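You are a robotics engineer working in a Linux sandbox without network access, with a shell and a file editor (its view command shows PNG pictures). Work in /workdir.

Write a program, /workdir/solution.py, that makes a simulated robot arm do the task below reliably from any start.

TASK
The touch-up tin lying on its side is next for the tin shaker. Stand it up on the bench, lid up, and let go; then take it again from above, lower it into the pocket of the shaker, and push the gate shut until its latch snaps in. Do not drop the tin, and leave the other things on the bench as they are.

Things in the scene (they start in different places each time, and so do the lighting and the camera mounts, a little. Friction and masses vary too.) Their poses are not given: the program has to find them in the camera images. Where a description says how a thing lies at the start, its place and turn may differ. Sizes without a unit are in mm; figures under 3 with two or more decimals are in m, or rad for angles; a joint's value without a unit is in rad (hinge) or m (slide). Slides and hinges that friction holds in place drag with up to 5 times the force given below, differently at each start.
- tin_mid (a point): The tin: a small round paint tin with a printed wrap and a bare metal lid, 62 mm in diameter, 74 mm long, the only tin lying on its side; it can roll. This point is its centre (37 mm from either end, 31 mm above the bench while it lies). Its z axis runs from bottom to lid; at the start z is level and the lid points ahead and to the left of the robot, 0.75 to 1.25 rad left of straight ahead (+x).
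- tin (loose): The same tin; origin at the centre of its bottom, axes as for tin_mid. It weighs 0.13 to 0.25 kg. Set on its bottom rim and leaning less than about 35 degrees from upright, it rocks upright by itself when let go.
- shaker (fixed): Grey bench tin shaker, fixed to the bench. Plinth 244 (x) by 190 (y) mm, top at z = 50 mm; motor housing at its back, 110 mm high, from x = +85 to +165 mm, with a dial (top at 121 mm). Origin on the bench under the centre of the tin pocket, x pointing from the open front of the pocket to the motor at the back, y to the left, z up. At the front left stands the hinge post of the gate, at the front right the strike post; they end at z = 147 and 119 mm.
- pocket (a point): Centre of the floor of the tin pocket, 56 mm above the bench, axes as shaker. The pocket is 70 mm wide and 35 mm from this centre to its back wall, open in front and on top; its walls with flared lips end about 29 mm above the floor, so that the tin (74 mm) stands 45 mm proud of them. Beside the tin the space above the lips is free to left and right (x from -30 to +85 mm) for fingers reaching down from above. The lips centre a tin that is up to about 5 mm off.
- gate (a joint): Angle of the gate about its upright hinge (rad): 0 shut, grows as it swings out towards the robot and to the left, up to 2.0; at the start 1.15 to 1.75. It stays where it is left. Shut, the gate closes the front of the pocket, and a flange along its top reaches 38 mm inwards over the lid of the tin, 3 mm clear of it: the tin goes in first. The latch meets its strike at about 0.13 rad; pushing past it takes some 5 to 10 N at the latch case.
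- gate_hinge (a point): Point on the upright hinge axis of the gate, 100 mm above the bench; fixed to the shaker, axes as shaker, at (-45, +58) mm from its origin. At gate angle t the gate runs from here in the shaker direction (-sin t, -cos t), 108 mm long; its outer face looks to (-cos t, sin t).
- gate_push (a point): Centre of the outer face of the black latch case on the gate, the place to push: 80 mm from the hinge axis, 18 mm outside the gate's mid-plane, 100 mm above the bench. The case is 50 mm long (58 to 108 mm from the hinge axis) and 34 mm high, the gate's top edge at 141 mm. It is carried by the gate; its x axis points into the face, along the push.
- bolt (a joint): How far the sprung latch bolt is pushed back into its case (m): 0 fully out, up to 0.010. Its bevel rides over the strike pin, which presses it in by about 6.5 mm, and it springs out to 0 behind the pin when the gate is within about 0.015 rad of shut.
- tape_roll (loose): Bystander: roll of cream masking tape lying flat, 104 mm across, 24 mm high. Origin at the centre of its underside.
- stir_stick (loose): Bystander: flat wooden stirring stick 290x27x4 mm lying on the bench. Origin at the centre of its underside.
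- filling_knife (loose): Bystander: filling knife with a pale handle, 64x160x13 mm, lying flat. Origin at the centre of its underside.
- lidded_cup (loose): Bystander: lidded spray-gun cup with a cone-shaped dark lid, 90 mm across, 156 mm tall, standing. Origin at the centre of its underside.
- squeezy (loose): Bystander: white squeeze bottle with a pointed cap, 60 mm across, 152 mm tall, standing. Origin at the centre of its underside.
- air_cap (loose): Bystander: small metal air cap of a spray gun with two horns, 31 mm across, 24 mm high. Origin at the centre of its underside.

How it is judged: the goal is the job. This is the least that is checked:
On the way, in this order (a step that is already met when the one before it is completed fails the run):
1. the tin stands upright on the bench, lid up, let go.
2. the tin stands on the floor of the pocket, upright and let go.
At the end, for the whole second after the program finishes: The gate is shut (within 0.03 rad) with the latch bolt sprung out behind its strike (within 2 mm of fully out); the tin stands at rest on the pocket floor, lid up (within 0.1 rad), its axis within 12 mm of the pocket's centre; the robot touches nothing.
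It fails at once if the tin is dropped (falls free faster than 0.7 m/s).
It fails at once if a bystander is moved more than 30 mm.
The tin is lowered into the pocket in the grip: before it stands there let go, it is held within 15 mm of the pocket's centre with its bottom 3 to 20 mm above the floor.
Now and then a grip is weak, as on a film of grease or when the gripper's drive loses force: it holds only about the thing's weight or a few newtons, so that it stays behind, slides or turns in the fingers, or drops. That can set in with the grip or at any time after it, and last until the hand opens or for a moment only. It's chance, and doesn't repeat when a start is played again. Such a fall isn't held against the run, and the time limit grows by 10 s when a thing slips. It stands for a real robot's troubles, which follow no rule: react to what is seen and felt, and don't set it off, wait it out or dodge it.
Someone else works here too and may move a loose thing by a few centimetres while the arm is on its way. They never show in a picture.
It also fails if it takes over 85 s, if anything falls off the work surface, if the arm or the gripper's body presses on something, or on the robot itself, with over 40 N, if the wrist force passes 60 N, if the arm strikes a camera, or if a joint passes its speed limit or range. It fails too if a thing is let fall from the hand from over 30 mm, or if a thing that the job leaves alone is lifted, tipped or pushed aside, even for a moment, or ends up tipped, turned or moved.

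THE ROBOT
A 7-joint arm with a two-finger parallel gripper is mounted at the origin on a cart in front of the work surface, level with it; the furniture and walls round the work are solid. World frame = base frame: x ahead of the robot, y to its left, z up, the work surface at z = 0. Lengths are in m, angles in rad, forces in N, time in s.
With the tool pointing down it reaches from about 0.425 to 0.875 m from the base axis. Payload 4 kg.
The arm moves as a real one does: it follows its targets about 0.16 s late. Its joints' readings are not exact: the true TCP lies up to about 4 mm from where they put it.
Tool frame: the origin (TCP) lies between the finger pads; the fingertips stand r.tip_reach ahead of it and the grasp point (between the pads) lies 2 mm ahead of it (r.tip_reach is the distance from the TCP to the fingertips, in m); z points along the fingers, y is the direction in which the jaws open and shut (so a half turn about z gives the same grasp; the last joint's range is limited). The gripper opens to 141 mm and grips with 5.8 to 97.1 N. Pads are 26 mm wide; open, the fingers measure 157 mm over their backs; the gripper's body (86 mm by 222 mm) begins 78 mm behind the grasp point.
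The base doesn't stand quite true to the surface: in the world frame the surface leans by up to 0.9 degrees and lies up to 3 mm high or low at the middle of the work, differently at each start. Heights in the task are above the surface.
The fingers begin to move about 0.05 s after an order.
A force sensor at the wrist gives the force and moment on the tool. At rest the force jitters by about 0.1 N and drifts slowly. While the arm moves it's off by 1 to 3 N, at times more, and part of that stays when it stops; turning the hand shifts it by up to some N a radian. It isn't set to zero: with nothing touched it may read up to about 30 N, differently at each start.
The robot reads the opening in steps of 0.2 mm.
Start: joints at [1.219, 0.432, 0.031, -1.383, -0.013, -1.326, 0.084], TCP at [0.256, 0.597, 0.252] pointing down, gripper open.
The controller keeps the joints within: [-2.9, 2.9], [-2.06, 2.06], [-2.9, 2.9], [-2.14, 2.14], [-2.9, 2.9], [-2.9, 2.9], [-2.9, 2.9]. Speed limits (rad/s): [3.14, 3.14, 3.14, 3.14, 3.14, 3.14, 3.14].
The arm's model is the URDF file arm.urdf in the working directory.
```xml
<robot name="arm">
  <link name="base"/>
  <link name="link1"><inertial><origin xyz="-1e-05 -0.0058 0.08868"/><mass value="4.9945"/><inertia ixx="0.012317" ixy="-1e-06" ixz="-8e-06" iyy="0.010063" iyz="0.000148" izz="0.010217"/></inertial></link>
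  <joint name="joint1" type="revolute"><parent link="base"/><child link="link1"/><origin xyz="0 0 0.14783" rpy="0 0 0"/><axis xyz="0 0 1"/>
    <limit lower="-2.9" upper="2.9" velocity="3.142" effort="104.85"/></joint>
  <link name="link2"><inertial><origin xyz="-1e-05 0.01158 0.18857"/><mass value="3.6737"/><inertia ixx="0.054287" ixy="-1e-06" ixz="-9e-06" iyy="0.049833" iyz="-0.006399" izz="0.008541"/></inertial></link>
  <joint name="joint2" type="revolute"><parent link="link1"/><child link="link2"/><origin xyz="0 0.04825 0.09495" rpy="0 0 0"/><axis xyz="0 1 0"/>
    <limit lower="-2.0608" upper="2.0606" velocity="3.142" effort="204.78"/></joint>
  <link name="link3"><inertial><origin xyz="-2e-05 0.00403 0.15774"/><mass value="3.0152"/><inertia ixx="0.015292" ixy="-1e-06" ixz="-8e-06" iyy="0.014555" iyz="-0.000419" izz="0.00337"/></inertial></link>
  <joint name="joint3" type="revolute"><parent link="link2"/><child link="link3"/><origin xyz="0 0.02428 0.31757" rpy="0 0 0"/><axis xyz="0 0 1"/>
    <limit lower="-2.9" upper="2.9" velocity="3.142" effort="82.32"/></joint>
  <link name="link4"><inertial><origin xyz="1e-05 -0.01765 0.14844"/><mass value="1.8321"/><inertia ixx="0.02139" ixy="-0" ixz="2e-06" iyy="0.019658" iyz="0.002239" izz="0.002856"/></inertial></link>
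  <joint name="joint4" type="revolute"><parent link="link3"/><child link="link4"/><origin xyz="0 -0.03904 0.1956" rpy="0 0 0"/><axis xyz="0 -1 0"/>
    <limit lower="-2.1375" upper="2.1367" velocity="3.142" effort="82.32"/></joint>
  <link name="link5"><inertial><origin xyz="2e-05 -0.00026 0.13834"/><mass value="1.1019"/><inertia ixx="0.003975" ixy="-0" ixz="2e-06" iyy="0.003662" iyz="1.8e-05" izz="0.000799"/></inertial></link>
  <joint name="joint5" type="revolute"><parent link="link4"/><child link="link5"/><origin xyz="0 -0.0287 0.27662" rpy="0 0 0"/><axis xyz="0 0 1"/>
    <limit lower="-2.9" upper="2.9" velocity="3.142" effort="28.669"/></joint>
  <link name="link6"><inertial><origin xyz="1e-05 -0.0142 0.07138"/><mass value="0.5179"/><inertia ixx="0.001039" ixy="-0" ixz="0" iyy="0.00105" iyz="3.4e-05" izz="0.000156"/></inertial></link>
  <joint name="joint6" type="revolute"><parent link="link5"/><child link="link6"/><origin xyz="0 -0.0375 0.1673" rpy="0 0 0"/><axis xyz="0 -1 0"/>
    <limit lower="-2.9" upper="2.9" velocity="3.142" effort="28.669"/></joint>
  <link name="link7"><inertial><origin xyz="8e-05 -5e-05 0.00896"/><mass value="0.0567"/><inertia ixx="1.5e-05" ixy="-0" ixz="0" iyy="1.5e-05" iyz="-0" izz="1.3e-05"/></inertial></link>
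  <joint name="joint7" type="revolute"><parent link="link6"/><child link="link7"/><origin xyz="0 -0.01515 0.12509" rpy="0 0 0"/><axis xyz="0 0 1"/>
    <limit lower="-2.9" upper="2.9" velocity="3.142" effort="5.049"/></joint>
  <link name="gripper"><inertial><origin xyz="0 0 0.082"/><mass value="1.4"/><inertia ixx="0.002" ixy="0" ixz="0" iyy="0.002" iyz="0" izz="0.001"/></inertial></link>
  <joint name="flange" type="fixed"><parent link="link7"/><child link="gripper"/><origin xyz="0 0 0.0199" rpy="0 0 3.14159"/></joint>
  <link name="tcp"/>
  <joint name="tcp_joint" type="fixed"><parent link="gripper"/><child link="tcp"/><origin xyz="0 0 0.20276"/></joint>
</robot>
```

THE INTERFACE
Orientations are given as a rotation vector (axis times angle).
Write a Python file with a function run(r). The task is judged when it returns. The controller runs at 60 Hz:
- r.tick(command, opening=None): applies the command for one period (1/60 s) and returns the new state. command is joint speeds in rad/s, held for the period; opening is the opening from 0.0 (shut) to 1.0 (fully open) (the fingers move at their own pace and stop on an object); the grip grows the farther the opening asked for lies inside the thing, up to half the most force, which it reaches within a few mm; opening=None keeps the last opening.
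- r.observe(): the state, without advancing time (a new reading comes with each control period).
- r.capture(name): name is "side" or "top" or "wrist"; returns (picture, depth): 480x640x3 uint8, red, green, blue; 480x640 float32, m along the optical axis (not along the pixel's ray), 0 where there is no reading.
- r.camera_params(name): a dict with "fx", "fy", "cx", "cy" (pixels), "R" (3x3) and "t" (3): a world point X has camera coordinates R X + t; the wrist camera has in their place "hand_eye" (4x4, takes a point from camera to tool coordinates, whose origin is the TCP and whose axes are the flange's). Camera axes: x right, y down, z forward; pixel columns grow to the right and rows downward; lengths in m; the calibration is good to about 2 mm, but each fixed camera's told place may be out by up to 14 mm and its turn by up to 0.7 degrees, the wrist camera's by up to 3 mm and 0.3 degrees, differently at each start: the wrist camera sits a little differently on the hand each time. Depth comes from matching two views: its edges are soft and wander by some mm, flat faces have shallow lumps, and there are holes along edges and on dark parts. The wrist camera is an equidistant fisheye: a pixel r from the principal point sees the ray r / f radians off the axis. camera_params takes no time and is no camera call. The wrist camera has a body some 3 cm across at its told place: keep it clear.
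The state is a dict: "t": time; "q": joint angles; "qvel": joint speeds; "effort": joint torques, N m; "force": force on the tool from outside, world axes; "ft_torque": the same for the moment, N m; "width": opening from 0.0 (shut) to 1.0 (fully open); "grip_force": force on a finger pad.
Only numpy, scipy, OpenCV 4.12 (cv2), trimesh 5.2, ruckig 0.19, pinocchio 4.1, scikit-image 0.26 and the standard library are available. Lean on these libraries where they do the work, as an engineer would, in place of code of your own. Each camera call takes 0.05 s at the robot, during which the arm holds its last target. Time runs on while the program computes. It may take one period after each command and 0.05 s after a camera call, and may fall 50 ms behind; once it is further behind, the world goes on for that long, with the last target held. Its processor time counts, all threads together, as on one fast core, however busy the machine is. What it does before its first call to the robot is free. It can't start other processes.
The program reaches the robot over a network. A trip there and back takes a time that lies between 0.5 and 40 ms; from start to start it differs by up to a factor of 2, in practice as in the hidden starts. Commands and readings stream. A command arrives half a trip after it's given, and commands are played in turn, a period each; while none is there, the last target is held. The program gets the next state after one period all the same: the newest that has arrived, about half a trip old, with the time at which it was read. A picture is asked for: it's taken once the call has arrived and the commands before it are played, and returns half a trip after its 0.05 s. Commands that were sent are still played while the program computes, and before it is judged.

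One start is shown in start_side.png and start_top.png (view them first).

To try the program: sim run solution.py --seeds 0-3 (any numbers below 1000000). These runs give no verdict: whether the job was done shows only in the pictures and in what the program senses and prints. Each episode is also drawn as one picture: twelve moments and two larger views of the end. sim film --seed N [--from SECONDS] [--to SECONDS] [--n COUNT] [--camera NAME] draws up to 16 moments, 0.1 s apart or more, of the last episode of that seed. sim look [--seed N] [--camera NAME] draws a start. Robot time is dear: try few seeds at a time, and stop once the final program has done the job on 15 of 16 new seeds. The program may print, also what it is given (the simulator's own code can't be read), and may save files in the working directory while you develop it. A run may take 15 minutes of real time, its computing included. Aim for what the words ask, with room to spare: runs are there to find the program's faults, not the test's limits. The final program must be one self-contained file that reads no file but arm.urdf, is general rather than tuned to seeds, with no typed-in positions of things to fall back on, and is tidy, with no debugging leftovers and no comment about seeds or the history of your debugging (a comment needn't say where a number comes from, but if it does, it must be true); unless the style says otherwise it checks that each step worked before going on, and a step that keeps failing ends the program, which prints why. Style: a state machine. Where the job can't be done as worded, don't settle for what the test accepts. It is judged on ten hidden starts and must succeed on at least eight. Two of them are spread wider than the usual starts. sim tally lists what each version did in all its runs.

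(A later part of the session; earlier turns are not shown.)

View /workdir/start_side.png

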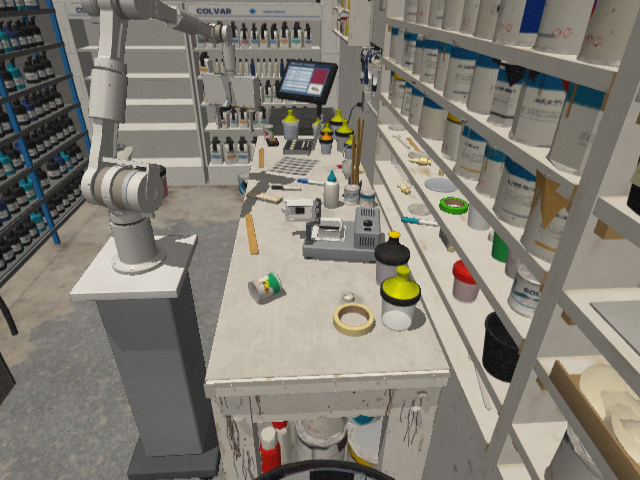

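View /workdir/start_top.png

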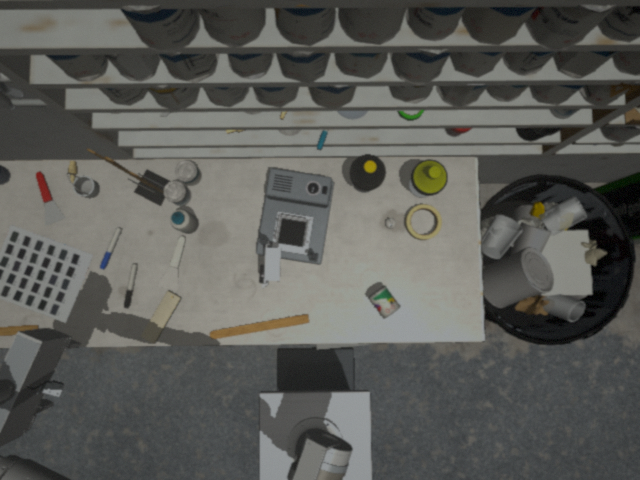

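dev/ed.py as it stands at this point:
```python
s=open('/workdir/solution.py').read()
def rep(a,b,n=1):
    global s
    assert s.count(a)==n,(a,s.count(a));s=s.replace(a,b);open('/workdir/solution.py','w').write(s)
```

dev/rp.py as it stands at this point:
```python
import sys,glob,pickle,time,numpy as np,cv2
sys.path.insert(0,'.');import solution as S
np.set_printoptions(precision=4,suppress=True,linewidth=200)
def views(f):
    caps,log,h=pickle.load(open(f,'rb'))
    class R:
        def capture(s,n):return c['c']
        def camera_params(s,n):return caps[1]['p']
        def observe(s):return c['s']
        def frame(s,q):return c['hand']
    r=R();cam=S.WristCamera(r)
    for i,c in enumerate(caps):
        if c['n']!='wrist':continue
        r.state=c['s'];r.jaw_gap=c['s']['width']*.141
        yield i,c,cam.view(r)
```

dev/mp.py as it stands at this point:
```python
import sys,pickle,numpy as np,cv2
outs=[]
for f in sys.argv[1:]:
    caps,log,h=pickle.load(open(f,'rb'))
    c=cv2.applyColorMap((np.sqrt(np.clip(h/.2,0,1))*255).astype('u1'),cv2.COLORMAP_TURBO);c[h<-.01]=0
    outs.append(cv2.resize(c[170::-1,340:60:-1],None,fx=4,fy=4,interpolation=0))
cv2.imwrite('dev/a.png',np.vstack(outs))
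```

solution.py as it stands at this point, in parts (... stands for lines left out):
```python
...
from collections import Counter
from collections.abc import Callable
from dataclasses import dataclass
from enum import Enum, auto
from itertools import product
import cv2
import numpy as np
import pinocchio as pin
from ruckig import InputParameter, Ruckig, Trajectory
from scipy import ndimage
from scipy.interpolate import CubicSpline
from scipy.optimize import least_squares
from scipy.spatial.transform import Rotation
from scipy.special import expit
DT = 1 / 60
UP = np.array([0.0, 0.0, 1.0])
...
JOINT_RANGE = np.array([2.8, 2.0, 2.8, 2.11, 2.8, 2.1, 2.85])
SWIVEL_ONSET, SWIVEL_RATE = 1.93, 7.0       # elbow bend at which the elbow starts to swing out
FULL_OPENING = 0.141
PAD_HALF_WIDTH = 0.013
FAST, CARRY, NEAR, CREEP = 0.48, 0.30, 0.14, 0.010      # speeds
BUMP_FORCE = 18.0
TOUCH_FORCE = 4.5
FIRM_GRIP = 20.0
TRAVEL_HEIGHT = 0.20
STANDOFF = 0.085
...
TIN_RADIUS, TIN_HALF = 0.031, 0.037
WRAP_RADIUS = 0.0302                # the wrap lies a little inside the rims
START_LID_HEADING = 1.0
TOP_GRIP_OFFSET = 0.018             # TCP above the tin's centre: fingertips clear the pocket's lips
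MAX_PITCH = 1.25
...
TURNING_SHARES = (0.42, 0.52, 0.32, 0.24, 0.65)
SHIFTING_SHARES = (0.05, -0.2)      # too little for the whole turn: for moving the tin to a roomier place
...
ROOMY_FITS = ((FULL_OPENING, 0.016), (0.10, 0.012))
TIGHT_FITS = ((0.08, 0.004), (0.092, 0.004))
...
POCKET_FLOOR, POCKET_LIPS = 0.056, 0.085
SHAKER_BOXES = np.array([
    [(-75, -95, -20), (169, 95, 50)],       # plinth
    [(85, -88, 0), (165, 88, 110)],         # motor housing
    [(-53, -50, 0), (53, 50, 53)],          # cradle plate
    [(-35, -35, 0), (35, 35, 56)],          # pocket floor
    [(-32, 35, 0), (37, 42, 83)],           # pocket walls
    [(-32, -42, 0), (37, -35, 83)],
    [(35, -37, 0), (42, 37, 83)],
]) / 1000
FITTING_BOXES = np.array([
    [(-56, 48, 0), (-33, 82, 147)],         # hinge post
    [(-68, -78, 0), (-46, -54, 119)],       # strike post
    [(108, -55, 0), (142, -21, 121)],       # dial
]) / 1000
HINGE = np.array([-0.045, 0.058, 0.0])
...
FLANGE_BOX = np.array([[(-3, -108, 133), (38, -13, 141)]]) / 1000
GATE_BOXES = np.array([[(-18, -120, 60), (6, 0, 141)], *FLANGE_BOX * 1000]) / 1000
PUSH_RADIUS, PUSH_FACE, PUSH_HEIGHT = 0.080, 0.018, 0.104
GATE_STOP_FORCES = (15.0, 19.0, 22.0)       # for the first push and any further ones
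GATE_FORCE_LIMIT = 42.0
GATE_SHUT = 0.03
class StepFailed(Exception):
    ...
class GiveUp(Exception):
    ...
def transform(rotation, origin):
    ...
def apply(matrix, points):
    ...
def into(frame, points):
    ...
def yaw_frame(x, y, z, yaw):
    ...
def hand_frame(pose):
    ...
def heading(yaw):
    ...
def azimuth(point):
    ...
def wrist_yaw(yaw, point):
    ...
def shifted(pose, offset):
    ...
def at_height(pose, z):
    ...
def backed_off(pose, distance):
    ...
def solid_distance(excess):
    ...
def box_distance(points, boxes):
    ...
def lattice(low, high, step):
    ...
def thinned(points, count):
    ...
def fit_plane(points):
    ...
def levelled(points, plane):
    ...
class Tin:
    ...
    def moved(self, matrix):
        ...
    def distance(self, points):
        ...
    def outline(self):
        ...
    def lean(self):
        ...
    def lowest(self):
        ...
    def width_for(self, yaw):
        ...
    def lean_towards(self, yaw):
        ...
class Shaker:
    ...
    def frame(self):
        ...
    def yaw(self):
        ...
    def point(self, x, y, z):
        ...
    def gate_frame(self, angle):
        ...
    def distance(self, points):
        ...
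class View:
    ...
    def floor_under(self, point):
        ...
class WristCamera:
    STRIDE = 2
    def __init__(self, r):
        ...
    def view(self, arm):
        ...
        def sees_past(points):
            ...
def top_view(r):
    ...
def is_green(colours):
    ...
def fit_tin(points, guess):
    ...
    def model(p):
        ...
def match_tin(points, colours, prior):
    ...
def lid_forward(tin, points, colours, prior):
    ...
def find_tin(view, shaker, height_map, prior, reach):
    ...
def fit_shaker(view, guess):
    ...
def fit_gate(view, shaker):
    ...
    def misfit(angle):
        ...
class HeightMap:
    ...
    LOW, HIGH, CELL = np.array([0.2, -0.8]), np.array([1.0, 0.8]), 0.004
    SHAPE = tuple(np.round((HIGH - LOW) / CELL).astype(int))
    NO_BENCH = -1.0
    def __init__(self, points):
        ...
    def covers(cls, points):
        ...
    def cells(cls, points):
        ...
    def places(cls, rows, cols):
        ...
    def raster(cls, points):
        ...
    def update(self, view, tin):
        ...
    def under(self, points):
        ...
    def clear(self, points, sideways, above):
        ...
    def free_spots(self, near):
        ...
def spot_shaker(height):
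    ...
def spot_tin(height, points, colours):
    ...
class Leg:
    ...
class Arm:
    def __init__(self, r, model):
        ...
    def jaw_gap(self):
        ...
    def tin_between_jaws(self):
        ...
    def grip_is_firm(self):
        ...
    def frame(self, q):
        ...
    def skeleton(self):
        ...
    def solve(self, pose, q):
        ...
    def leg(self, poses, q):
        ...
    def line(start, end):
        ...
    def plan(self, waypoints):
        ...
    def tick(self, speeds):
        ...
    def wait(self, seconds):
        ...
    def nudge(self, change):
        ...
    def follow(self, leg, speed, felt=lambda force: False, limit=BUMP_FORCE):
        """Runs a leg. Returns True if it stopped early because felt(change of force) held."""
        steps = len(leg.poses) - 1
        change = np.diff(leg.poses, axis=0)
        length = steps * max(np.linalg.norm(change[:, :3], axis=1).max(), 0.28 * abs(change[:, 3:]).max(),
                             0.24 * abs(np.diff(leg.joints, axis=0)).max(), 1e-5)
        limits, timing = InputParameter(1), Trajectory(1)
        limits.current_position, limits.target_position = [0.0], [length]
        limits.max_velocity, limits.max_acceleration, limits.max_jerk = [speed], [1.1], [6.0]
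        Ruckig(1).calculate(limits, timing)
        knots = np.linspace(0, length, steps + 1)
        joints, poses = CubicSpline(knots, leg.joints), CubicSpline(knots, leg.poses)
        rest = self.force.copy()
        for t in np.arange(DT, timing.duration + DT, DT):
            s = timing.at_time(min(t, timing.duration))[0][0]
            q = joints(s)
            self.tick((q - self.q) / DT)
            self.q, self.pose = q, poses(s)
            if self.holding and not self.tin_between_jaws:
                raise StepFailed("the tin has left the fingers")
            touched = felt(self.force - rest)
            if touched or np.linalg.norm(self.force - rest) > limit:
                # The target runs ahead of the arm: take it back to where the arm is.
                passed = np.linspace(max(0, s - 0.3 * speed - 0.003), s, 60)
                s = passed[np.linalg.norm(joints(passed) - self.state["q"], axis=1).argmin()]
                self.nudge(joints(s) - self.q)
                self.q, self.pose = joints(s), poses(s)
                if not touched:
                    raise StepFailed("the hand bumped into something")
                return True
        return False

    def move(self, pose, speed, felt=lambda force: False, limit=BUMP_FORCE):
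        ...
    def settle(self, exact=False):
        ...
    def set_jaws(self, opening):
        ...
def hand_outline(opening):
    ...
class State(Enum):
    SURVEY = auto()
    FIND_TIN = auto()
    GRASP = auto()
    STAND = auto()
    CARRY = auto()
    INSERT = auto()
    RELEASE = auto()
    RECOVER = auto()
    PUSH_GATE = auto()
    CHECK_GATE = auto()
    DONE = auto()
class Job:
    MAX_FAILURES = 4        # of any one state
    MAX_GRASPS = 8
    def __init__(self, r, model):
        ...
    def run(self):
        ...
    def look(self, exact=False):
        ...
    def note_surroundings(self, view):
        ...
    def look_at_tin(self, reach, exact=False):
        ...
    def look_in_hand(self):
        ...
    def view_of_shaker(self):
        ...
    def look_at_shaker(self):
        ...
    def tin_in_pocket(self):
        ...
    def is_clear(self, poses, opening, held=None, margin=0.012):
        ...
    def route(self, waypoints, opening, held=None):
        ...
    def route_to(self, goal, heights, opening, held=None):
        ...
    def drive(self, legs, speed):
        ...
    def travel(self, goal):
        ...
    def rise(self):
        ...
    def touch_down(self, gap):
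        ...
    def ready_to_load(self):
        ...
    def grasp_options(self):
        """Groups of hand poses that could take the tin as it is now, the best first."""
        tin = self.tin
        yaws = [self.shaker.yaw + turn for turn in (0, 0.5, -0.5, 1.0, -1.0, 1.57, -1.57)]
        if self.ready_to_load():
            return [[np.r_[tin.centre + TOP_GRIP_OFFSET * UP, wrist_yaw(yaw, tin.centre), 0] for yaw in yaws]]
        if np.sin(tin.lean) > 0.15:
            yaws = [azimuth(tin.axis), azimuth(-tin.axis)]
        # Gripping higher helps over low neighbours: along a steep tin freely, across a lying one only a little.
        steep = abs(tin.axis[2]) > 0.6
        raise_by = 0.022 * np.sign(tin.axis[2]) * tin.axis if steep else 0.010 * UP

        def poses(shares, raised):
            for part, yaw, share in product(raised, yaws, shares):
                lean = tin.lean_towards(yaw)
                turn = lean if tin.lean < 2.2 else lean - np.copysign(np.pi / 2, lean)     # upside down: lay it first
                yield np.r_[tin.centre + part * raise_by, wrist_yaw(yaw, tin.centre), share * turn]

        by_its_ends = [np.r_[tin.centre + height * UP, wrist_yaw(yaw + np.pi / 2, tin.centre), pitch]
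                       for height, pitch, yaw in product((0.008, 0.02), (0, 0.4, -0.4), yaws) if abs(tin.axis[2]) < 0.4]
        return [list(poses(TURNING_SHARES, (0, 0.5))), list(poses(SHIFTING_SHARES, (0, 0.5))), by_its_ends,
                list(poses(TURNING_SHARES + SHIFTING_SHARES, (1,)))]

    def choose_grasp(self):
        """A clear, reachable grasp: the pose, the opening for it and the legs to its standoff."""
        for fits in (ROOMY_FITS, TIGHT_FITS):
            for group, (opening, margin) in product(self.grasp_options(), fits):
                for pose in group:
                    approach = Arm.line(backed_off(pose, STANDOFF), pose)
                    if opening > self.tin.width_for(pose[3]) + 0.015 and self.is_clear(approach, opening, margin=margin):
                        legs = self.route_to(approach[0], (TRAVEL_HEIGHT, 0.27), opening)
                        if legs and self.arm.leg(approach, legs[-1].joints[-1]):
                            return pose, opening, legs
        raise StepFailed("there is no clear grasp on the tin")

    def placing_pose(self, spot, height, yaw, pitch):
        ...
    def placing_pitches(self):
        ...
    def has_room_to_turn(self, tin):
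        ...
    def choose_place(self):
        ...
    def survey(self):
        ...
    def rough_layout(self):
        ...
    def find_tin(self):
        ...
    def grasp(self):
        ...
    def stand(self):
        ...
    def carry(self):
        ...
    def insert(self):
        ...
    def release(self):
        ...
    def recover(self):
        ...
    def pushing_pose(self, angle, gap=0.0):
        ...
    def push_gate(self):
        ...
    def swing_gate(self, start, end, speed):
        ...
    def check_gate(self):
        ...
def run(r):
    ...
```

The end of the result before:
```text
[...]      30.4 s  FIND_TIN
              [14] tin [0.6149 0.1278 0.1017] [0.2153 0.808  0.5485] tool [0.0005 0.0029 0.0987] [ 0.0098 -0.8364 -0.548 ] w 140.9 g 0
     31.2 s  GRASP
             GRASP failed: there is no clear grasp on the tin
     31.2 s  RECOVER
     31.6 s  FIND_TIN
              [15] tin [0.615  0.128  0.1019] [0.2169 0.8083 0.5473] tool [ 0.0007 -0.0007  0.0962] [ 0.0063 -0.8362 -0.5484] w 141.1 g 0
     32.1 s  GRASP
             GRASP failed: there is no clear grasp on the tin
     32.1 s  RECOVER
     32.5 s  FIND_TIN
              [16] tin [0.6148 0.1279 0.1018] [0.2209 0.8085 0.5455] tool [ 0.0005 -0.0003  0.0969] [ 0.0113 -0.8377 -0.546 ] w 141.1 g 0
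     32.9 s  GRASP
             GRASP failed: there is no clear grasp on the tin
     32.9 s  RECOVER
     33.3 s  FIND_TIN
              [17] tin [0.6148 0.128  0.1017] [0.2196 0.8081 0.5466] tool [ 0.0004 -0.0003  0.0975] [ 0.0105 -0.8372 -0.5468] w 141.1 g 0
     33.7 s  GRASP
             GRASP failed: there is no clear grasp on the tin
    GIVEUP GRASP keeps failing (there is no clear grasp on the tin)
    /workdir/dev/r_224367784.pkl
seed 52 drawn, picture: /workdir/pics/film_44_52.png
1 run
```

```bash
cd /workdir; python - <<'E'
import sys;sys.path.insert(0,'dev');from ed import rep
import ed
a=ed.s.index('        steps = len(leg.poses) - 1');b=ed.s.index("        limits, timing =")
rep(ed.s[a:b],'''        change = abs(np.diff(leg.poses, axis=0))
        steps = np.max([np.linalg.norm(change[:, :3], axis=1), 0.28 * change[:, 3:].max(axis=1),
                        0.24 * abs(np.diff(leg.joints, axis=0)).max(axis=1)], axis=0)      # turns count as lengths
        knots = np.r_[0, np.cumsum(steps + 1e-6)]
''')
rep("        knots = np.linspace(0, length, steps + 1)\n","")
rep("[0.0], [length]","[0.0], [knots[-1]]")
rep('''        steep = abs(tin.axis[2]) > 0.6
''','''        steep = abs(tin.axis[2]) > 0.4
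''')
E
cat > dev/t8.py <<'E'
from rp import *
caps,log,h=pickle.load(open('dev/r_224367784.pkl','rb'));c=caps[-1]
class R:
    def observe(s):return c['s']
    def camera_params(s,n):return c['p']
j=S.Job(R(),S.pin.buildModelFromUrdf('arm.urdf'));j.arm.bench=c['bench'];j.shaker=S.Shaker(*c['shaker']);j.tin=S.Tin(*c['tin']);j.map=S.HeightMap(np.array([[.5,0,0.]]));j.map.height=h;j.stood=True
print(j.shaker)
try:print(j.choose_grasp()[:2])
except Exception as e:print(e)
for g in j.grasp_options():
  for p in g:
    f,b=S.hand_outline(.08);F=S.hand_frame(p)
    print(p,j.map.clear(S.apply(F,f),.004,.004),j.map.clear(S.apply(F,b),.016,.012),j.is_clear(S.Arm.line(S.backed_off(p,.085),p),.08,margin=.004))
cv2.imwrite('dev/b.png',c['c'][0][...,::-1])
E
python dev/t8.py; python dev/mp.py dev/r_224367784.pkl
```

View /workdir/dev/b.png

View /workdir/dev/a.png

```text
Shaker(place=array([ 0.6168,  0.1183,  0.0003, -0.2522]), gate=np.float64(1.475773251010808))
there is no clear grasp on the tin
[0.6148 0.128  0.1017 1.3054 0.4168] False True False
[0.6148 0.128  0.1017 1.3054 0.5161] False False False
[0.6148 0.128  0.1017 1.3054 0.3176] False True False
[0.6148 0.128  0.1017 1.3054 0.2382] False True False
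[0.6148 0.128  0.1017 1.3054 0.6451] False False False
[ 0.6148  0.128   0.1017 -1.8362 -0.4168] False True False
[ 0.6148  0.128   0.1017 -1.8362 -0.5161] False False False
[ 0.6148  0.128   0.1017 -1.8362 -0.3176] False True False
[ 0.6148  0.128   0.1017 -1.8362 -0.2382] False True False
[ 0.6148  0.128   0.1017 -1.8362 -0.6451] False False False
[0.6172 0.1369 0.1077 1.3054 0.4168] False True False
[0.6172 0.1369 0.1077 1.3054 0.5161] False True False
[0.6172 0.1369 0.1077 1.3054 0.3176] False True False
[0.6172 0.1369 0.1077 1.3054 0.2382] False True False
[0.6172 0.1369 0.1077 1.3054 0.6451] False True False
[ 0.6172  0.1369  0.1077 -1.8362 -0.4168] False True False
[ 0.6172  0.1369  0.1077 -1.8362 -0.5161] False True False
[ 0.6172  0.1369  0.1077 -1.8362 -0.3176] False True False
[ 0.6172  0.1369  0.1077 -1.8362 -0.2382] False True False
[ 0.6172  0.1369  0.1077 -1.8362 -0.6451] False True False
[0.6148 0.128  0.1017 1.3054 0.0496] False True False
[ 0.6148  0.128   0.1017  1.3054 -0.1985] False True False
[ 0.6148  0.128   0.1017 -1.8362 -0.0496] False True False
[ 0.6148  0.128   0.1017 -1.8362  0.1985] False True False
[0.6172 0.1369 0.1077 1.3054 0.0496] False True False
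[ 0.6172  0.1369  0.1077  1.3054 -0.1985] False True False
[ 0.6172  0.1369  0.1077 -1.8362 -0.0496] False True False
[ 0.6172  0.1369  0.1077 -1.8362  0.1985] False True False
[0.6197 0.1458 0.1138 1.3054 0.4168] False True False
[0.6197 0.1458 0.1138 1.3054 0.5161] False True False
[0.6197 0.1458 0.1138 1.3054 0.3176] False True False
[0.6197 0.1458 0.1138 1.3054 0.2382] False True False
[0.6197 0.1458 0.1138 1.3054 0.6451] False True False
[0.6197 0.1458 0.1138 1.3054 0.0496] False True False
[ 0.6197  0.1458  0.1138  1.3054 -0.1985] False True False
[ 0.6197  0.1458  0.1138 -1.8362 -0.4168] False True False
[ 0.6197  0.1458  0.1138 -1.8362 -0.5161] False True False
[ 0.6197  0.1458  0.1138 -1.8362 -0.3176] False True False
[ 0.6197  0.1458  0.1138 -1.8362 -0.2382] False True False
[ 0.6197  0.1458  0.1138 -1.8362 -0.6451] False True False
[ 0.6197  0.1458  0.1138 -1.8362 -0.0496] False True False
[ 0.6197  0.1458  0.1138 -1.8362  0.1985] False True False
```

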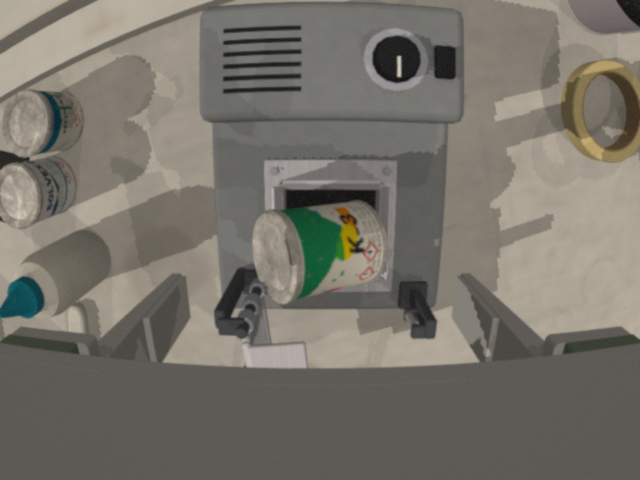

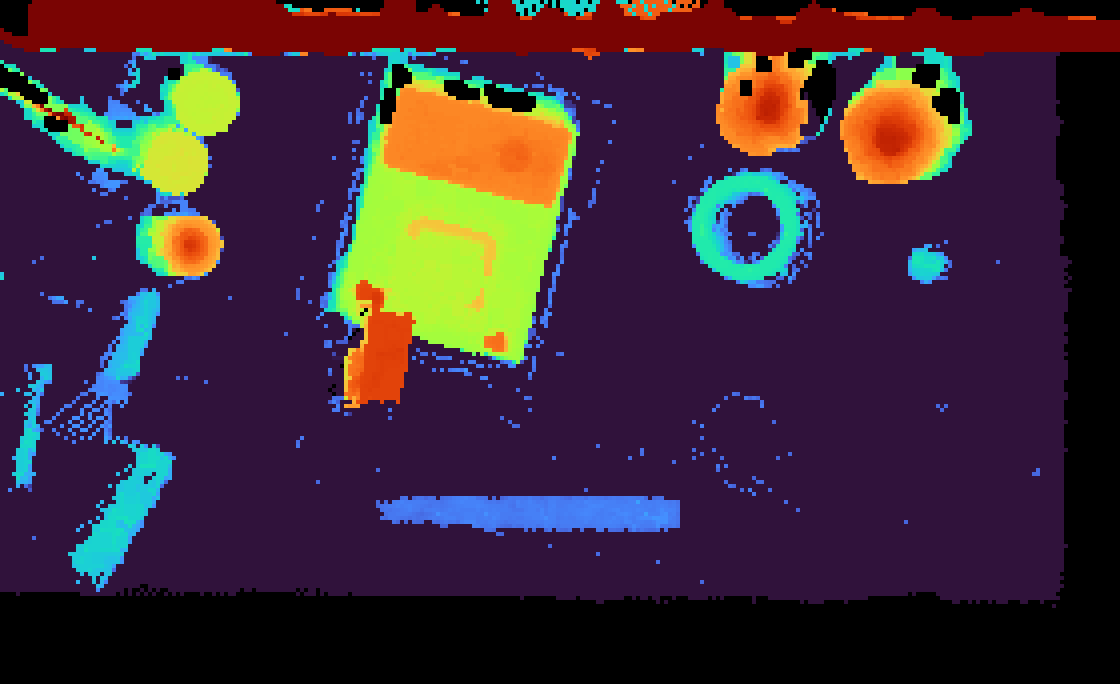

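```bash
cd /workdir; python - <<'E'
import sys;sys.path.insert(0,'dev');from ed import rep
import ed
a=ed.s.index('        # Gripping higher helps');b=ed.s.index("    def choose_grasp")
rep(ed.s[a:b],'''
        def across(shares, offsets):
            for offset, yaw, share in product(offsets, yaws, shares):
                lean = tin.lean_towards(yaw)
                turn = lean if tin.lean < 2.2 else lean - np.copysign(np.pi / 2, lean)     # upside down: lay it first
                yield np.r_[tin.centre + offset, wrist_yaw(yaw, tin.centre), share * turn]

        central = (0 * UP, 0.005 * UP)
        off_centre = [0.008 * UP + along * tin.axis for along in (0, 0.016, -0.016)]
        by_its_ends = [np.r_[tin.centre + height * UP, wrist_yaw(yaw + np.pi / 2, tin.centre), pitch]
                       for height, pitch, yaw in product((0.008, 0.02), (0, 0.4, -0.4), yaws) if abs(tin.axis[2]) < 0.4]
        return [list(across(TURNING_SHARES, central)), list(across(SHIFTING_SHARES, central)), by_its_ends,
                list(across(TURNING_SHARES + SHIFTING_SHARES, off_centre))]

''')
E
python dev/t8.py | head -2; sed -n '/^# -* the job/,$p' solution.py; awk 'length>120' solution.py
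```

```text
Shaker(place=array([ 0.6168,  0.1183,  0.0003, -0.2522]), gate=np.float64(1.475773251010808))
there is no clear grasp on the tin
# ---------------------------------------------------------------- the job

class State(Enum):
    SURVEY = auto()
    FIND_TIN = auto()
    GRASP = auto()
    STAND = auto()
    CARRY = auto()
    INSERT = auto()
    RELEASE = auto()
    RECOVER = auto()
    PUSH_GATE = auto()
    CHECK_GATE = auto()
    DONE = auto()


class Job:
    MAX_FAILURES = 4        # of any one state
    MAX_GRASPS = 8

    def __init__(self, r, model):
        self.r = r
        self.arm = Arm(r, model)
        self.camera = WristCamera(r)
        self.overview = None        # the top camera's points
        self.map = self.shaker = None
        self.floor = 0.0            # height of the bench under the hand, as last seen
        self.tin = None             # as last seen, in the bench frame
        self.held = None            # as last seen in the grip, in the tool frame
        self.stood = False          # it has been seen standing on the bench
        self.lowered = False        # it has been lowered onto the pocket's floor in the grip
        self.gate_stopped = False   # the gate has been felt to reach its stop
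        self.grasps = self.pushes = 0

    def run(self):
        steps = {State.SURVEY: self.survey, State.FIND_TIN: self.find_tin, State.GRASP: self.grasp,
                 State.STAND: self.stand, State.CARRY: self.carry, State.INSERT: self.insert,
                 State.RELEASE: self.release, State.RECOVER: self.recover,
                 State.PUSH_GATE: self.push_gate, State.CHECK_GATE: self.check_gate}
        after_failure = {State.SURVEY: State.SURVEY, State.PUSH_GATE: State.CHECK_GATE,
                         State.CHECK_GATE: State.CHECK_GATE}
        state, failures = State.SURVEY, Counter()
        while state is not State.DONE:
            print(f"{self.arm.state['t']:5.1f} s  {state.name}")
            try:
                state = steps[state]()
            except StepFailed as why:
                print(f"         {state.name} failed: {why}")
                failures[state] += 1
                if failures[state] >= self.MAX_FAILURES:
                    raise GiveUp(f"{state.name} keeps failing ({why})") from why
                state = after_failure.get(state, State.RECOVER)
        print(f"{self.arm.state['t']:5.1f} s  Done: the tin is in the shaker and the gate is latched.")

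    # ------------------------------------------------------------ looking

    def look(self, exact=False):
        self.arm.settle(exact)
        return self.camera.view(self.arm)

    def note_surroundings(self, view):
        self.map.update(view, self.tin)
        self.floor = view.floor_under(view.hand[:3, 3])

    def look_at_tin(self, reach, exact=False):
        view = self.look(exact)
        tin = find_tin(view, self.shaker, self.map, self.tin, reach)
        if tin is None:
            raise StepFailed("the tin is not where it was expected")
        self.tin = tin
        self.note_surroundings(view)

    def look_in_hand(self):
        """Measures how the tin sits in the grip; returns how far it has slid and turned there."""
        before = self.held
        self.tin = before.moved(hand_frame(self.arm.pose))
        view = self.look()
        self.tin = find_tin(view, self.shaker, self.map, self.tin, 0.06) or self.tin
        self.note_surroundings(view)
        self.held = self.tin.moved(np.linalg.inv(view.hand))
        if not self.arm.tin_between_jaws or np.linalg.norm(self.held.centre) > 0.06:
            self.arm.holding = False
            raise StepFailed("the tin has left the fingers")
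        return (np.linalg.norm(self.held.centre - before.centre),
                np.arccos(np.clip(self.held.axis @ before.axis, -1, 1)))

    def view_of_shaker(self):
        """From before the pocket, where the gate and the front of the motor housing show."""
        self.travel(np.r_[self.shaker.point(-0.085, 0, TRAVEL_HEIGHT + 0.01), self.shaker.yaw, 0])
        return self.look()

    def look_at_shaker(self):
        view = self.view_of_shaker()
        self.shaker = fit_shaker(view, self.shaker)
        self.shaker.gate = fit_gate(view, self.shaker)
        self.note_surroundings(view)

    def tin_in_pocket(self):
        local = self.tin.moved(np.linalg.inv(self.shaker.frame))
        return (np.hypot(*local.centre[:2]) < 0.010 and self.tin.lean < 0.08
                and abs(local.centre[2] - TIN_HALF - POCKET_FLOOR) < 0.005)

    # ------------------------------------------------------------ moving

    def is_clear(self, poses, opening, held=None, margin=0.012):
        fingers, bulk = hand_outline(opening)
        if held is not None:
            fingers = np.vstack([fingers, held.outline()])
        frames = [hand_frame(shifted(pose, -self.floor * UP)) for pose in poses]
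        return (self.map.clear(np.vstack([apply(f, fingers) for f in frames]), margin, 0.004)
                and self.map.clear(np.vstack([apply(f, bulk) for f in frames]), margin + 0.012, 0.012))

    def route(self, waypoints, opening, held=None):
        """Legs through the waypoints, or None if they are blocked or out of reach.
        Rising straight up from where the hand is counts as clear."""
        corners = [self.arm.pose, *waypoints]
        for index, (start, end) in enumerate(zip(corners, corners[1:])):
            rising = index == 0 and np.allclose(at_height(start, end[2]), end) and end[2] >= start[2]
            if not rising and not self.is_clear(Arm.line(start, end), opening, held):
                return None
        return self.arm.plan(waypoints)

    def route_to(self, goal, heights, opening, held=None):
        """Legs to a goal: straight if that is clear, else across at the first height that is."""
        here = self.arm.pose
        options = [[goal]] + [[at_height(here, max(z, here[2])), at_height(goal, max(z, goal[2])), goal]
                              for z in heights]
        return next(filter(None, (self.route(waypoints, opening, held) for waypoints in options)), None)

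    def drive(self, legs, speed):
        for leg in legs:
            self.arm.follow(leg, speed)

    def travel(self, goal):
        legs = self.route_to(goal, (TRAVEL_HEIGHT, 0.27, 0.35), max(self.arm.jaw_gap, self.arm.opening))
        if legs is None:
            raise StepFailed("there is no clear way for the hand")
        self.drive(legs, FAST)

    def rise(self):
        """Takes the empty hand up to travel height."""
        pose = self.arm.pose
        if pose[2] < TRAVEL_HEIGHT - 0.005:
            self.arm.move(at_height(pose, TRAVEL_HEIGHT), FAST)

    def touch_down(self, gap):
        """Lowers the held tin by about gap. Returns whether it was felt to land."""
        start = self.arm.pose
        if gap > 0.008:
            if self.arm.move(shifted(start, -(gap - 0.006) * UP), 0.05, lambda force: force[2] > 2 * TOUCH_FORCE):
                return True
        self.arm.settle()
        return self.arm.move(shifted(start, -(gap + 0.008) * UP), CREEP, lambda force: force[2] > TOUCH_FORCE)

    # ------------------------------------------------------------ choosing grasps and places

    def ready_to_load(self):
        return self.stood and self.tin.lean < 0.15

    def grasp_options(self):
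        """Groups of hand poses that could take the tin as it is now, the best first."""
        tin = self.tin
        yaws = [self.shaker.yaw + turn for turn in (0, 0.5, -0.5, 1.0, -1.0, 1.57, -1.57)]
        if self.ready_to_load():
            return [[np.r_[tin.centre + TOP_GRIP_OFFSET * UP, wrist_yaw(yaw, tin.centre), 0] for yaw in yaws]]
        if np.sin(tin.lean) > 0.15:
            yaws = [azimuth(tin.axis), azimuth(-tin.axis)]

        def across(shares, offsets):
            for offset, yaw, share in product(offsets, yaws, shares):
                lean = tin.lean_towards(yaw)
                turn = lean if tin.lean < 2.2 else lean - np.copysign(np.pi / 2, lean)     # upside down: lay it first
                yield np.r_[tin.centre + offset, wrist_yaw(yaw, tin.centre), share * turn]

        central = (0 * UP, 0.005 * UP)
        off_centre = [0.008 * UP + along * tin.axis for along in (0, 0.016, -0.016)]
        by_its_ends = [np.r_[tin.centre + height * UP, wrist_yaw(yaw + np.pi / 2, tin.centre), pitch]
                       for height, pitch, yaw in product((0.008, 0.02), (0, 0.4, -0.4), yaws) if abs(tin.axis[2]) < 0.4]
        return [list(across(TURNING_SHARES, central)), list(across(SHIFTING_SHARES, central)), by_its_ends,
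                list(across(TURNING_SHARES + SHIFTING_SHARES, off_centre))]

    def choose_grasp(self):
        """A clear, reachable grasp: the pose, the opening for it and the legs to its standoff."""
        for fits in (ROOMY_FITS, TIGHT_FITS):
            for group, (opening, margin) in product(self.grasp_options(), fits):
                for pose in group:
                    approach = Arm.line(backed_off(pose, STANDOFF), pose)
                    if opening > self.tin.width_for(pose[3]) + 0.015 and self.is_clear(approach, opening, margin=margin):
                        legs = self.route_to(approach[0], (TRAVEL_HEIGHT, 0.27), opening)
                        if legs and self.arm.leg(approach, legs[-1].joints[-1]):
                            return pose, opening, legs
        raise StepFailed("there is no clear grasp on the tin")

    def placing_pose(self, spot, height, yaw, pitch):
        """The hand pose that puts the held tin over a spot, its lowest point at a height."""
        tin = self.held.moved(hand_frame(np.r_[0, 0, 0, yaw, pitch]))
        return np.r_[spot[:2] - tin.centre[:2], height - tin.lowest, yaw, pitch]

    def placing_pitches(self):
        """Pitches for setting the held tin down: upright if the hand can lean so far, else lying."""
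        yaw, pitch = self.arm.pose[3:]
        tin = self.held.moved(hand_frame(self.arm.pose))
        if tin.width_for(yaw) > 2 * TIN_RADIUS:
            return [pitch]
        upright = pitch - tin.lean_towards(yaw)
        lying = min(upright + np.pi / 2, upright - np.pi / 2, key=abs)
        return [p for p in (upright, lying) if abs(p) < MAX_PITCH]

    def has_room_to_turn(self, tin):
        """Whether a tin lying there could be taken with the lean that standing it up needs."""
        pose = np.r_[tin.centre, wrist_yaw(azimuth(tin.axis), tin.centre), TURNING_SHARES[0] * np.pi / 2]
        return (self.is_clear(Arm.line(backed_off(pose, STANDOFF), pose), FULL_OPENING, margin=0.024)
                and self.arm.plan([at_height(pose, TRAVEL_HEIGHT), pose]) is not None)

    def choose_place(self):
        """Legs that turn the held tin and bring it just above a free spot on the bench."""
        spots = self.map.free_spots(self.tin.centre)[:160:4]
        for pitch, choosy, spot, turn in product(self.placing_pitches(), (True, False), spots,
                                                 (0, -0.5, 0.5, -1.0, 1.0, -1.6, 1.6, -2.2, 2.2)):
            yaw = self.arm.pose[3] + turn
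            over, down = (self.placing_pose(spot, self.floor + height, yaw, pitch) for height in (0.025, 0))
            placed = self.held.moved(hand_frame(down))
            if choosy and placed.lean > 1 and not self.has_room_to_turn(placed):
                continue
            away = Arm.line(down, backed_off(down, STANDOFF))
            if self.is_clear(away, 0.11, margin=0.016):
                legs = self.route_to(over, (0.085, 0.13, 0.18, 0.24), self.arm.jaw_gap, self.held)
                if legs and self.arm.leg(np.vstack([over, away]), legs[-1].joints[-1]):
                    return legs
        raise StepFailed("there is no free place to set the tin down")

    # ------------------------------------------------------------ states

    def survey(self):
        """Finds the layout from above, then measures the bench and the shaker from close by."""
        arm = self.arm
        if self.overview is None:
            self.rough_layout()
        view = self.view_of_shaker()
        if not view.plane.any():
            raise StepFailed("the wrist camera does not show the bench")
        tilt = Rotation.align_vectors(np.r_[-view.plane[:2], 1], UP)[0].as_matrix()
        correction = transform(tilt, view.plane[2] * UP)
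        view.points = into(correction, view.points)
        shaker = fit_shaker(view, self.shaker)
        arm.bench = arm.bench @ correction
        arm.pose = np.r_[arm.frame(arm.q)[:3, 3], arm.pose[3:]]

        # The shaker, seen by both cameras, shows how far the top camera is out.
        error = (shaker.place - self.shaker.place)[:2]
        self.overview[:, :2] += error
        self.tin.centre[:2] += error
        self.map, self.shaker = HeightMap(self.overview), shaker
        self.look_at_shaker()
        return State.FIND_TIN

    def rough_layout(self):
        points, colours = top_view(self.r)
        other = np.ones(len(points), bool)
        for joint in self.arm.skeleton():
            other &= np.linalg.norm(points - joint, axis=1) > 0.16
        points, colours = points[other], colours[other]
        height = HeightMap(points).height
        self.shaker, self.tin = spot_shaker(height), spot_tin(height, points, colours)
        points[np.linalg.norm(points[:, :2] - self.tin.centre[:2], axis=1) < 0.06, 2] = 0
        self.overview, self.map = points, HeightMap(points)

    def find_tin(self):
        """Looks at the free tin and decides what it needs next."""
        self.arm.opening = FULL_OPENING
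        last = self.tin.centre
        nearest = last * max(1, 0.43 / np.hypot(*last[:2]))
        vantages = [(nearest, TRAVEL_HEIGHT, 0.15), (nearest, 0.36, 0.6),
                    (self.shaker.point(-0.12, 0, 0), 0.36, 0.8), (self.shaker.point(0, -0.2, 0), 0.36, 0.8)]
        for place, height, reach in vantages:
            self.travel(np.r_[place[:2], height, self.shaker.yaw, 0])
            try:
                self.look_at_tin(reach)
                break
            except StepFailed:
                continue
        else:
            raise StepFailed("the tin is nowhere to be seen")
        if self.tin.lean < 0.1 and abs(self.tin.centre[2] - TIN_HALF - self.floor) < 0.005:
            self.stood = True
        if self.lowered and self.tin_in_pocket():
            return State.PUSH_GATE
        return State.GRASP

    def grasp(self):
        """Takes the tin, looking again on the way in, and checks that it comes up with the hand."""
        arm = self.arm
        self.grasps += 1
        if self.grasps > self.MAX_GRASPS:
            raise GiveUp("the tin has been taken too often without getting further")
        self.lowered = False
        for _ in range(4):
            pose, arm.opening, legs = self.choose_grasp()
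            self.drive(legs, FAST)
            planned = self.tin
            self.look_at_tin(0.12, exact=True)
            if np.linalg.norm(self.tin.centre - planned.centre) < 0.008 and self.tin.axis @ planned.axis > 0.99:
                break
        else:
            raise StepFailed("the tin does not keep still")
        pose = shifted(pose, self.tin.centre - planned.centre)
        if abs(planned.axis[2]) < 0.6:
            pose[3] += np.cross(planned.axis, self.tin.axis)[2]
        if arm.move(pose, NEAR, lambda force: np.linalg.norm(force) > 2 * TOUCH_FORCE):
            raise StepFailed("the fingers touched something on the way in")
        planned = self.tin
        self.look_at_tin(0.08)
        if np.linalg.norm(self.tin.centre - planned.centre) > 0.007:
            raise StepFailed("the tin has been moved")

        width = self.tin.width_for(pose[3])
        arm.set_jaws(2 * TIN_RADIUS - 0.016)
        arm.wait(0.1)
        if abs(arm.jaw_gap - width) > 0.005 or not arm.grip_is_firm:
            raise StepFailed("the fingers did not close firmly on the tin")
        arm.holding = True
        self.held = self.tin.moved(np.linalg.inv(hand_frame(pose)))
        loading = self.ready_to_load()
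        arm.move(shifted(arm.pose, 0.02 * UP), NEAR, lambda force: not arm.grip_is_firm)
        slid, turned = self.look_in_hand()
        if slid > 0.008 or turned > 0.2 or not arm.grip_is_firm:
            if self.tin.lowest > planned.lowest + 0.003:
                self.touch_down(self.tin.lowest - planned.lowest)
            arm.holding = False
            raise StepFailed("the tin did not come up firmly with the hand")
        return State.CARRY if loading else State.STAND

    def stand(self):
        """Turns the held tin upright and sets it on a free spot of the bench."""
        self.drive(self.choose_place(), CARRY)
        slid, turned = self.look_in_hand()
        pitches = self.placing_pitches()
        if not pitches or abs(pitches[0] - self.arm.pose[4]) > 0.15:
            raise StepFailed("the tin has turned in the fingers")
        self.arm.move(self.placing_pose(self.tin.centre, self.floor + 0.008, self.arm.pose[3], pitches[0]), NEAR)
        if not self.touch_down(0.008):
            self.look_in_hand()
            if self.tin.lowest > self.floor + 0.005:
                raise StepFailed("the tin did not reach the bench")
        return State.RELEASE

    def carry(self):
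        """Brings the tin over the pocket, from the side and as low as is clear."""
        shaker, here, gap = self.shaker, self.arm.pose, self.arm.jaw_gap
        side = into(shaker.frame, here[:3])[1]
        pitch = self.placing_pitches()[0]
        for height in POCKET_LIPS + np.array([0.018, 0.05, 0.09]):
            over = self.placing_pose(shaker.place, shaker.place[2] + height, shaker.yaw, pitch)
            beside = shifted(over, shaker.frame[:3, 1] * np.clip(side, -0.15, 0.15))
            up = at_height(here, max(here[2], over[2]))
            legs = self.route([beside, over], gap, self.held) or self.route([up, beside, over], gap, self.held)
            if legs:
                break
        else:
            raise StepFailed("there is no clear way to the pocket")
        for leg in legs[:-1]:
            if self.arm.follow(leg, CARRY, lambda force: not self.arm.grip_is_firm):
                raise StepFailed("the grip has gone weak")
        slid, turned = self.look_in_hand()
        if slid > 0.005 or turned > 0.1:
            raise StepFailed("the tin is slipping in the fingers")
        self.drive(legs[-1:], CARRY)
        return State.INSERT

    def insert(self):
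        """Centres the tin as it sits in the grip and lowers it until the pocket's floor bears it."""
        arm, shaker = self.arm, self.shaker
        self.look_in_hand()
        if self.tin.lean > 0.25:
            raise StepFailed("the tin has turned in the fingers")
        floor = shaker.place[2] + POCKET_FLOOR
        gap = POCKET_LIPS - POCKET_FLOOR + 0.006
        above = self.placing_pose(shaker.place, floor + gap, shaker.yaw, self.placing_pitches()[0])
        arm.move(above, NEAR)
        arm.settle(exact=True)
        self.touch_down(gap)
        self.look_in_hand()
        if not self.tin_in_pocket():
            arm.move(shifted(above, 0.012 * UP), NEAR)
            raise StepFailed("the tin did not go down to the pocket's floor")
        self.lowered = True
        return State.RELEASE

    def release(self):
        """Lets go of the tin and backs away from it."""
        arm = self.arm
        arm.holding = False
        self.tin = self.held.moved(hand_frame(arm.pose))
        arm.set_jaws(arm.jaw_gap + 0.033)
        arm.move(backed_off(arm.pose, STANDOFF), CARRY)
        return State.FIND_TIN

    def recover(self):
        """After a failed step: goes on with a tin that is still held, else withdraws the hand."""
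        arm = self.arm
        arm.settle()
        if arm.holding and arm.tin_between_jaws:
            self.look_in_hand()
            return State.RELEASE if self.tin.lowest < self.floor + 0.004 else State.STAND
        if arm.holding:
            self.tin = self.held.moved(hand_frame(arm.pose))
            arm.holding = False
        if arm.opening < 0.08:
            arm.set_jaws(max(0.08, arm.jaw_gap + 0.016))
        if arm.pose[2] < TRAVEL_HEIGHT - 0.02:
            arm.move(backed_off(arm.pose, 0.06), CARRY)
            self.rise()
        return State.FIND_TIN

    def pushing_pose(self, angle, gap=0.0):
        """Shut fingers, edge on, a gap away from the latch case of the gate at an angle."""
        local = np.array([-(PUSH_FACE + PAD_HALF_WIDTH + gap), -PUSH_RADIUS, PUSH_HEIGHT])
        return np.r_[apply(self.shaker.gate_frame(angle), local), self.shaker.yaw - min(angle, 1.5), 0]

    def push_gate(self):
        """Swings the gate round with shut fingers, then presses it past the latch to its stop."""
        arm = self.arm
        self.gate_stopped = False
        self.pushes += 1
        angle = self.shaker.gate
        slow = min(angle + 0.05, 0.22)
        start = self.pushing_pose(angle, 0.022)
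        arm.opening = 0.0
        self.travel(at_height(start, TRAVEL_HEIGHT))
        arm.set_jaws(0.0)
        if not self.is_clear([start], 0.0, margin=0.008):
            raise StepFailed("there is no room for the fingers beside the gate")
        try:
            arm.move(start, NEAR)
            arm.move(self.pushing_pose(angle + 0.05), 0.06)
            self.swing_gate(angle + 0.05, slow, 0.2)
            arm.settle()
            self.gate_stopped = self.swing_gate(slow, -0.2, 0.04)
        finally:
            arm.move(shifted(arm.pose, -0.02 * heading(arm.pose[3])), NEAR, limit=GATE_FORCE_LIMIT)
            self.rise()
        return State.CHECK_GATE

    def swing_gate(self, start, end, speed):
        """Pushes along the gate's arc. Returns whether the gate was felt to stop the hand."""
        poses = np.array([self.pushing_pose(a) for a in np.linspace(start, end, 3 + int((start - end) / 0.04))])
        leg = self.arm.leg(poses, self.arm.q)
        if leg is None:
            raise StepFailed("the gate's arc is out of reach")
        firm = GATE_STOP_FORCES[self.pushes - 1]
        return self.arm.follow(leg, speed, lambda force: -force @ heading(self.arm.pose[3]) > firm, GATE_FORCE_LIMIT)

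    def check_gate(self):
        """With the hand clear, looks whether the gate has stayed shut."""
        self.arm.opening = FULL_OPENING
        self.look_at_shaker()
        print(f"         gate at {self.shaker.gate:.3f} rad")
        if self.gate_stopped and self.shaker.gate < GATE_SHUT + 0.02:
            return State.DONE
        if self.pushes == len(GATE_STOP_FORCES):
            raise GiveUp("the gate does not latch")
        return State.PUSH_GATE


def run(r):
    model = pin.buildModelFromUrdf("arm.urdf")
    try:
        Job(r, model).run()
    except GiveUp as why:
        print(f"Giving up: {why}.")
                    if opening > self.tin.width_for(pose[3]) + 0.015 and self.is_clear(approach, opening, margin=margin):
```

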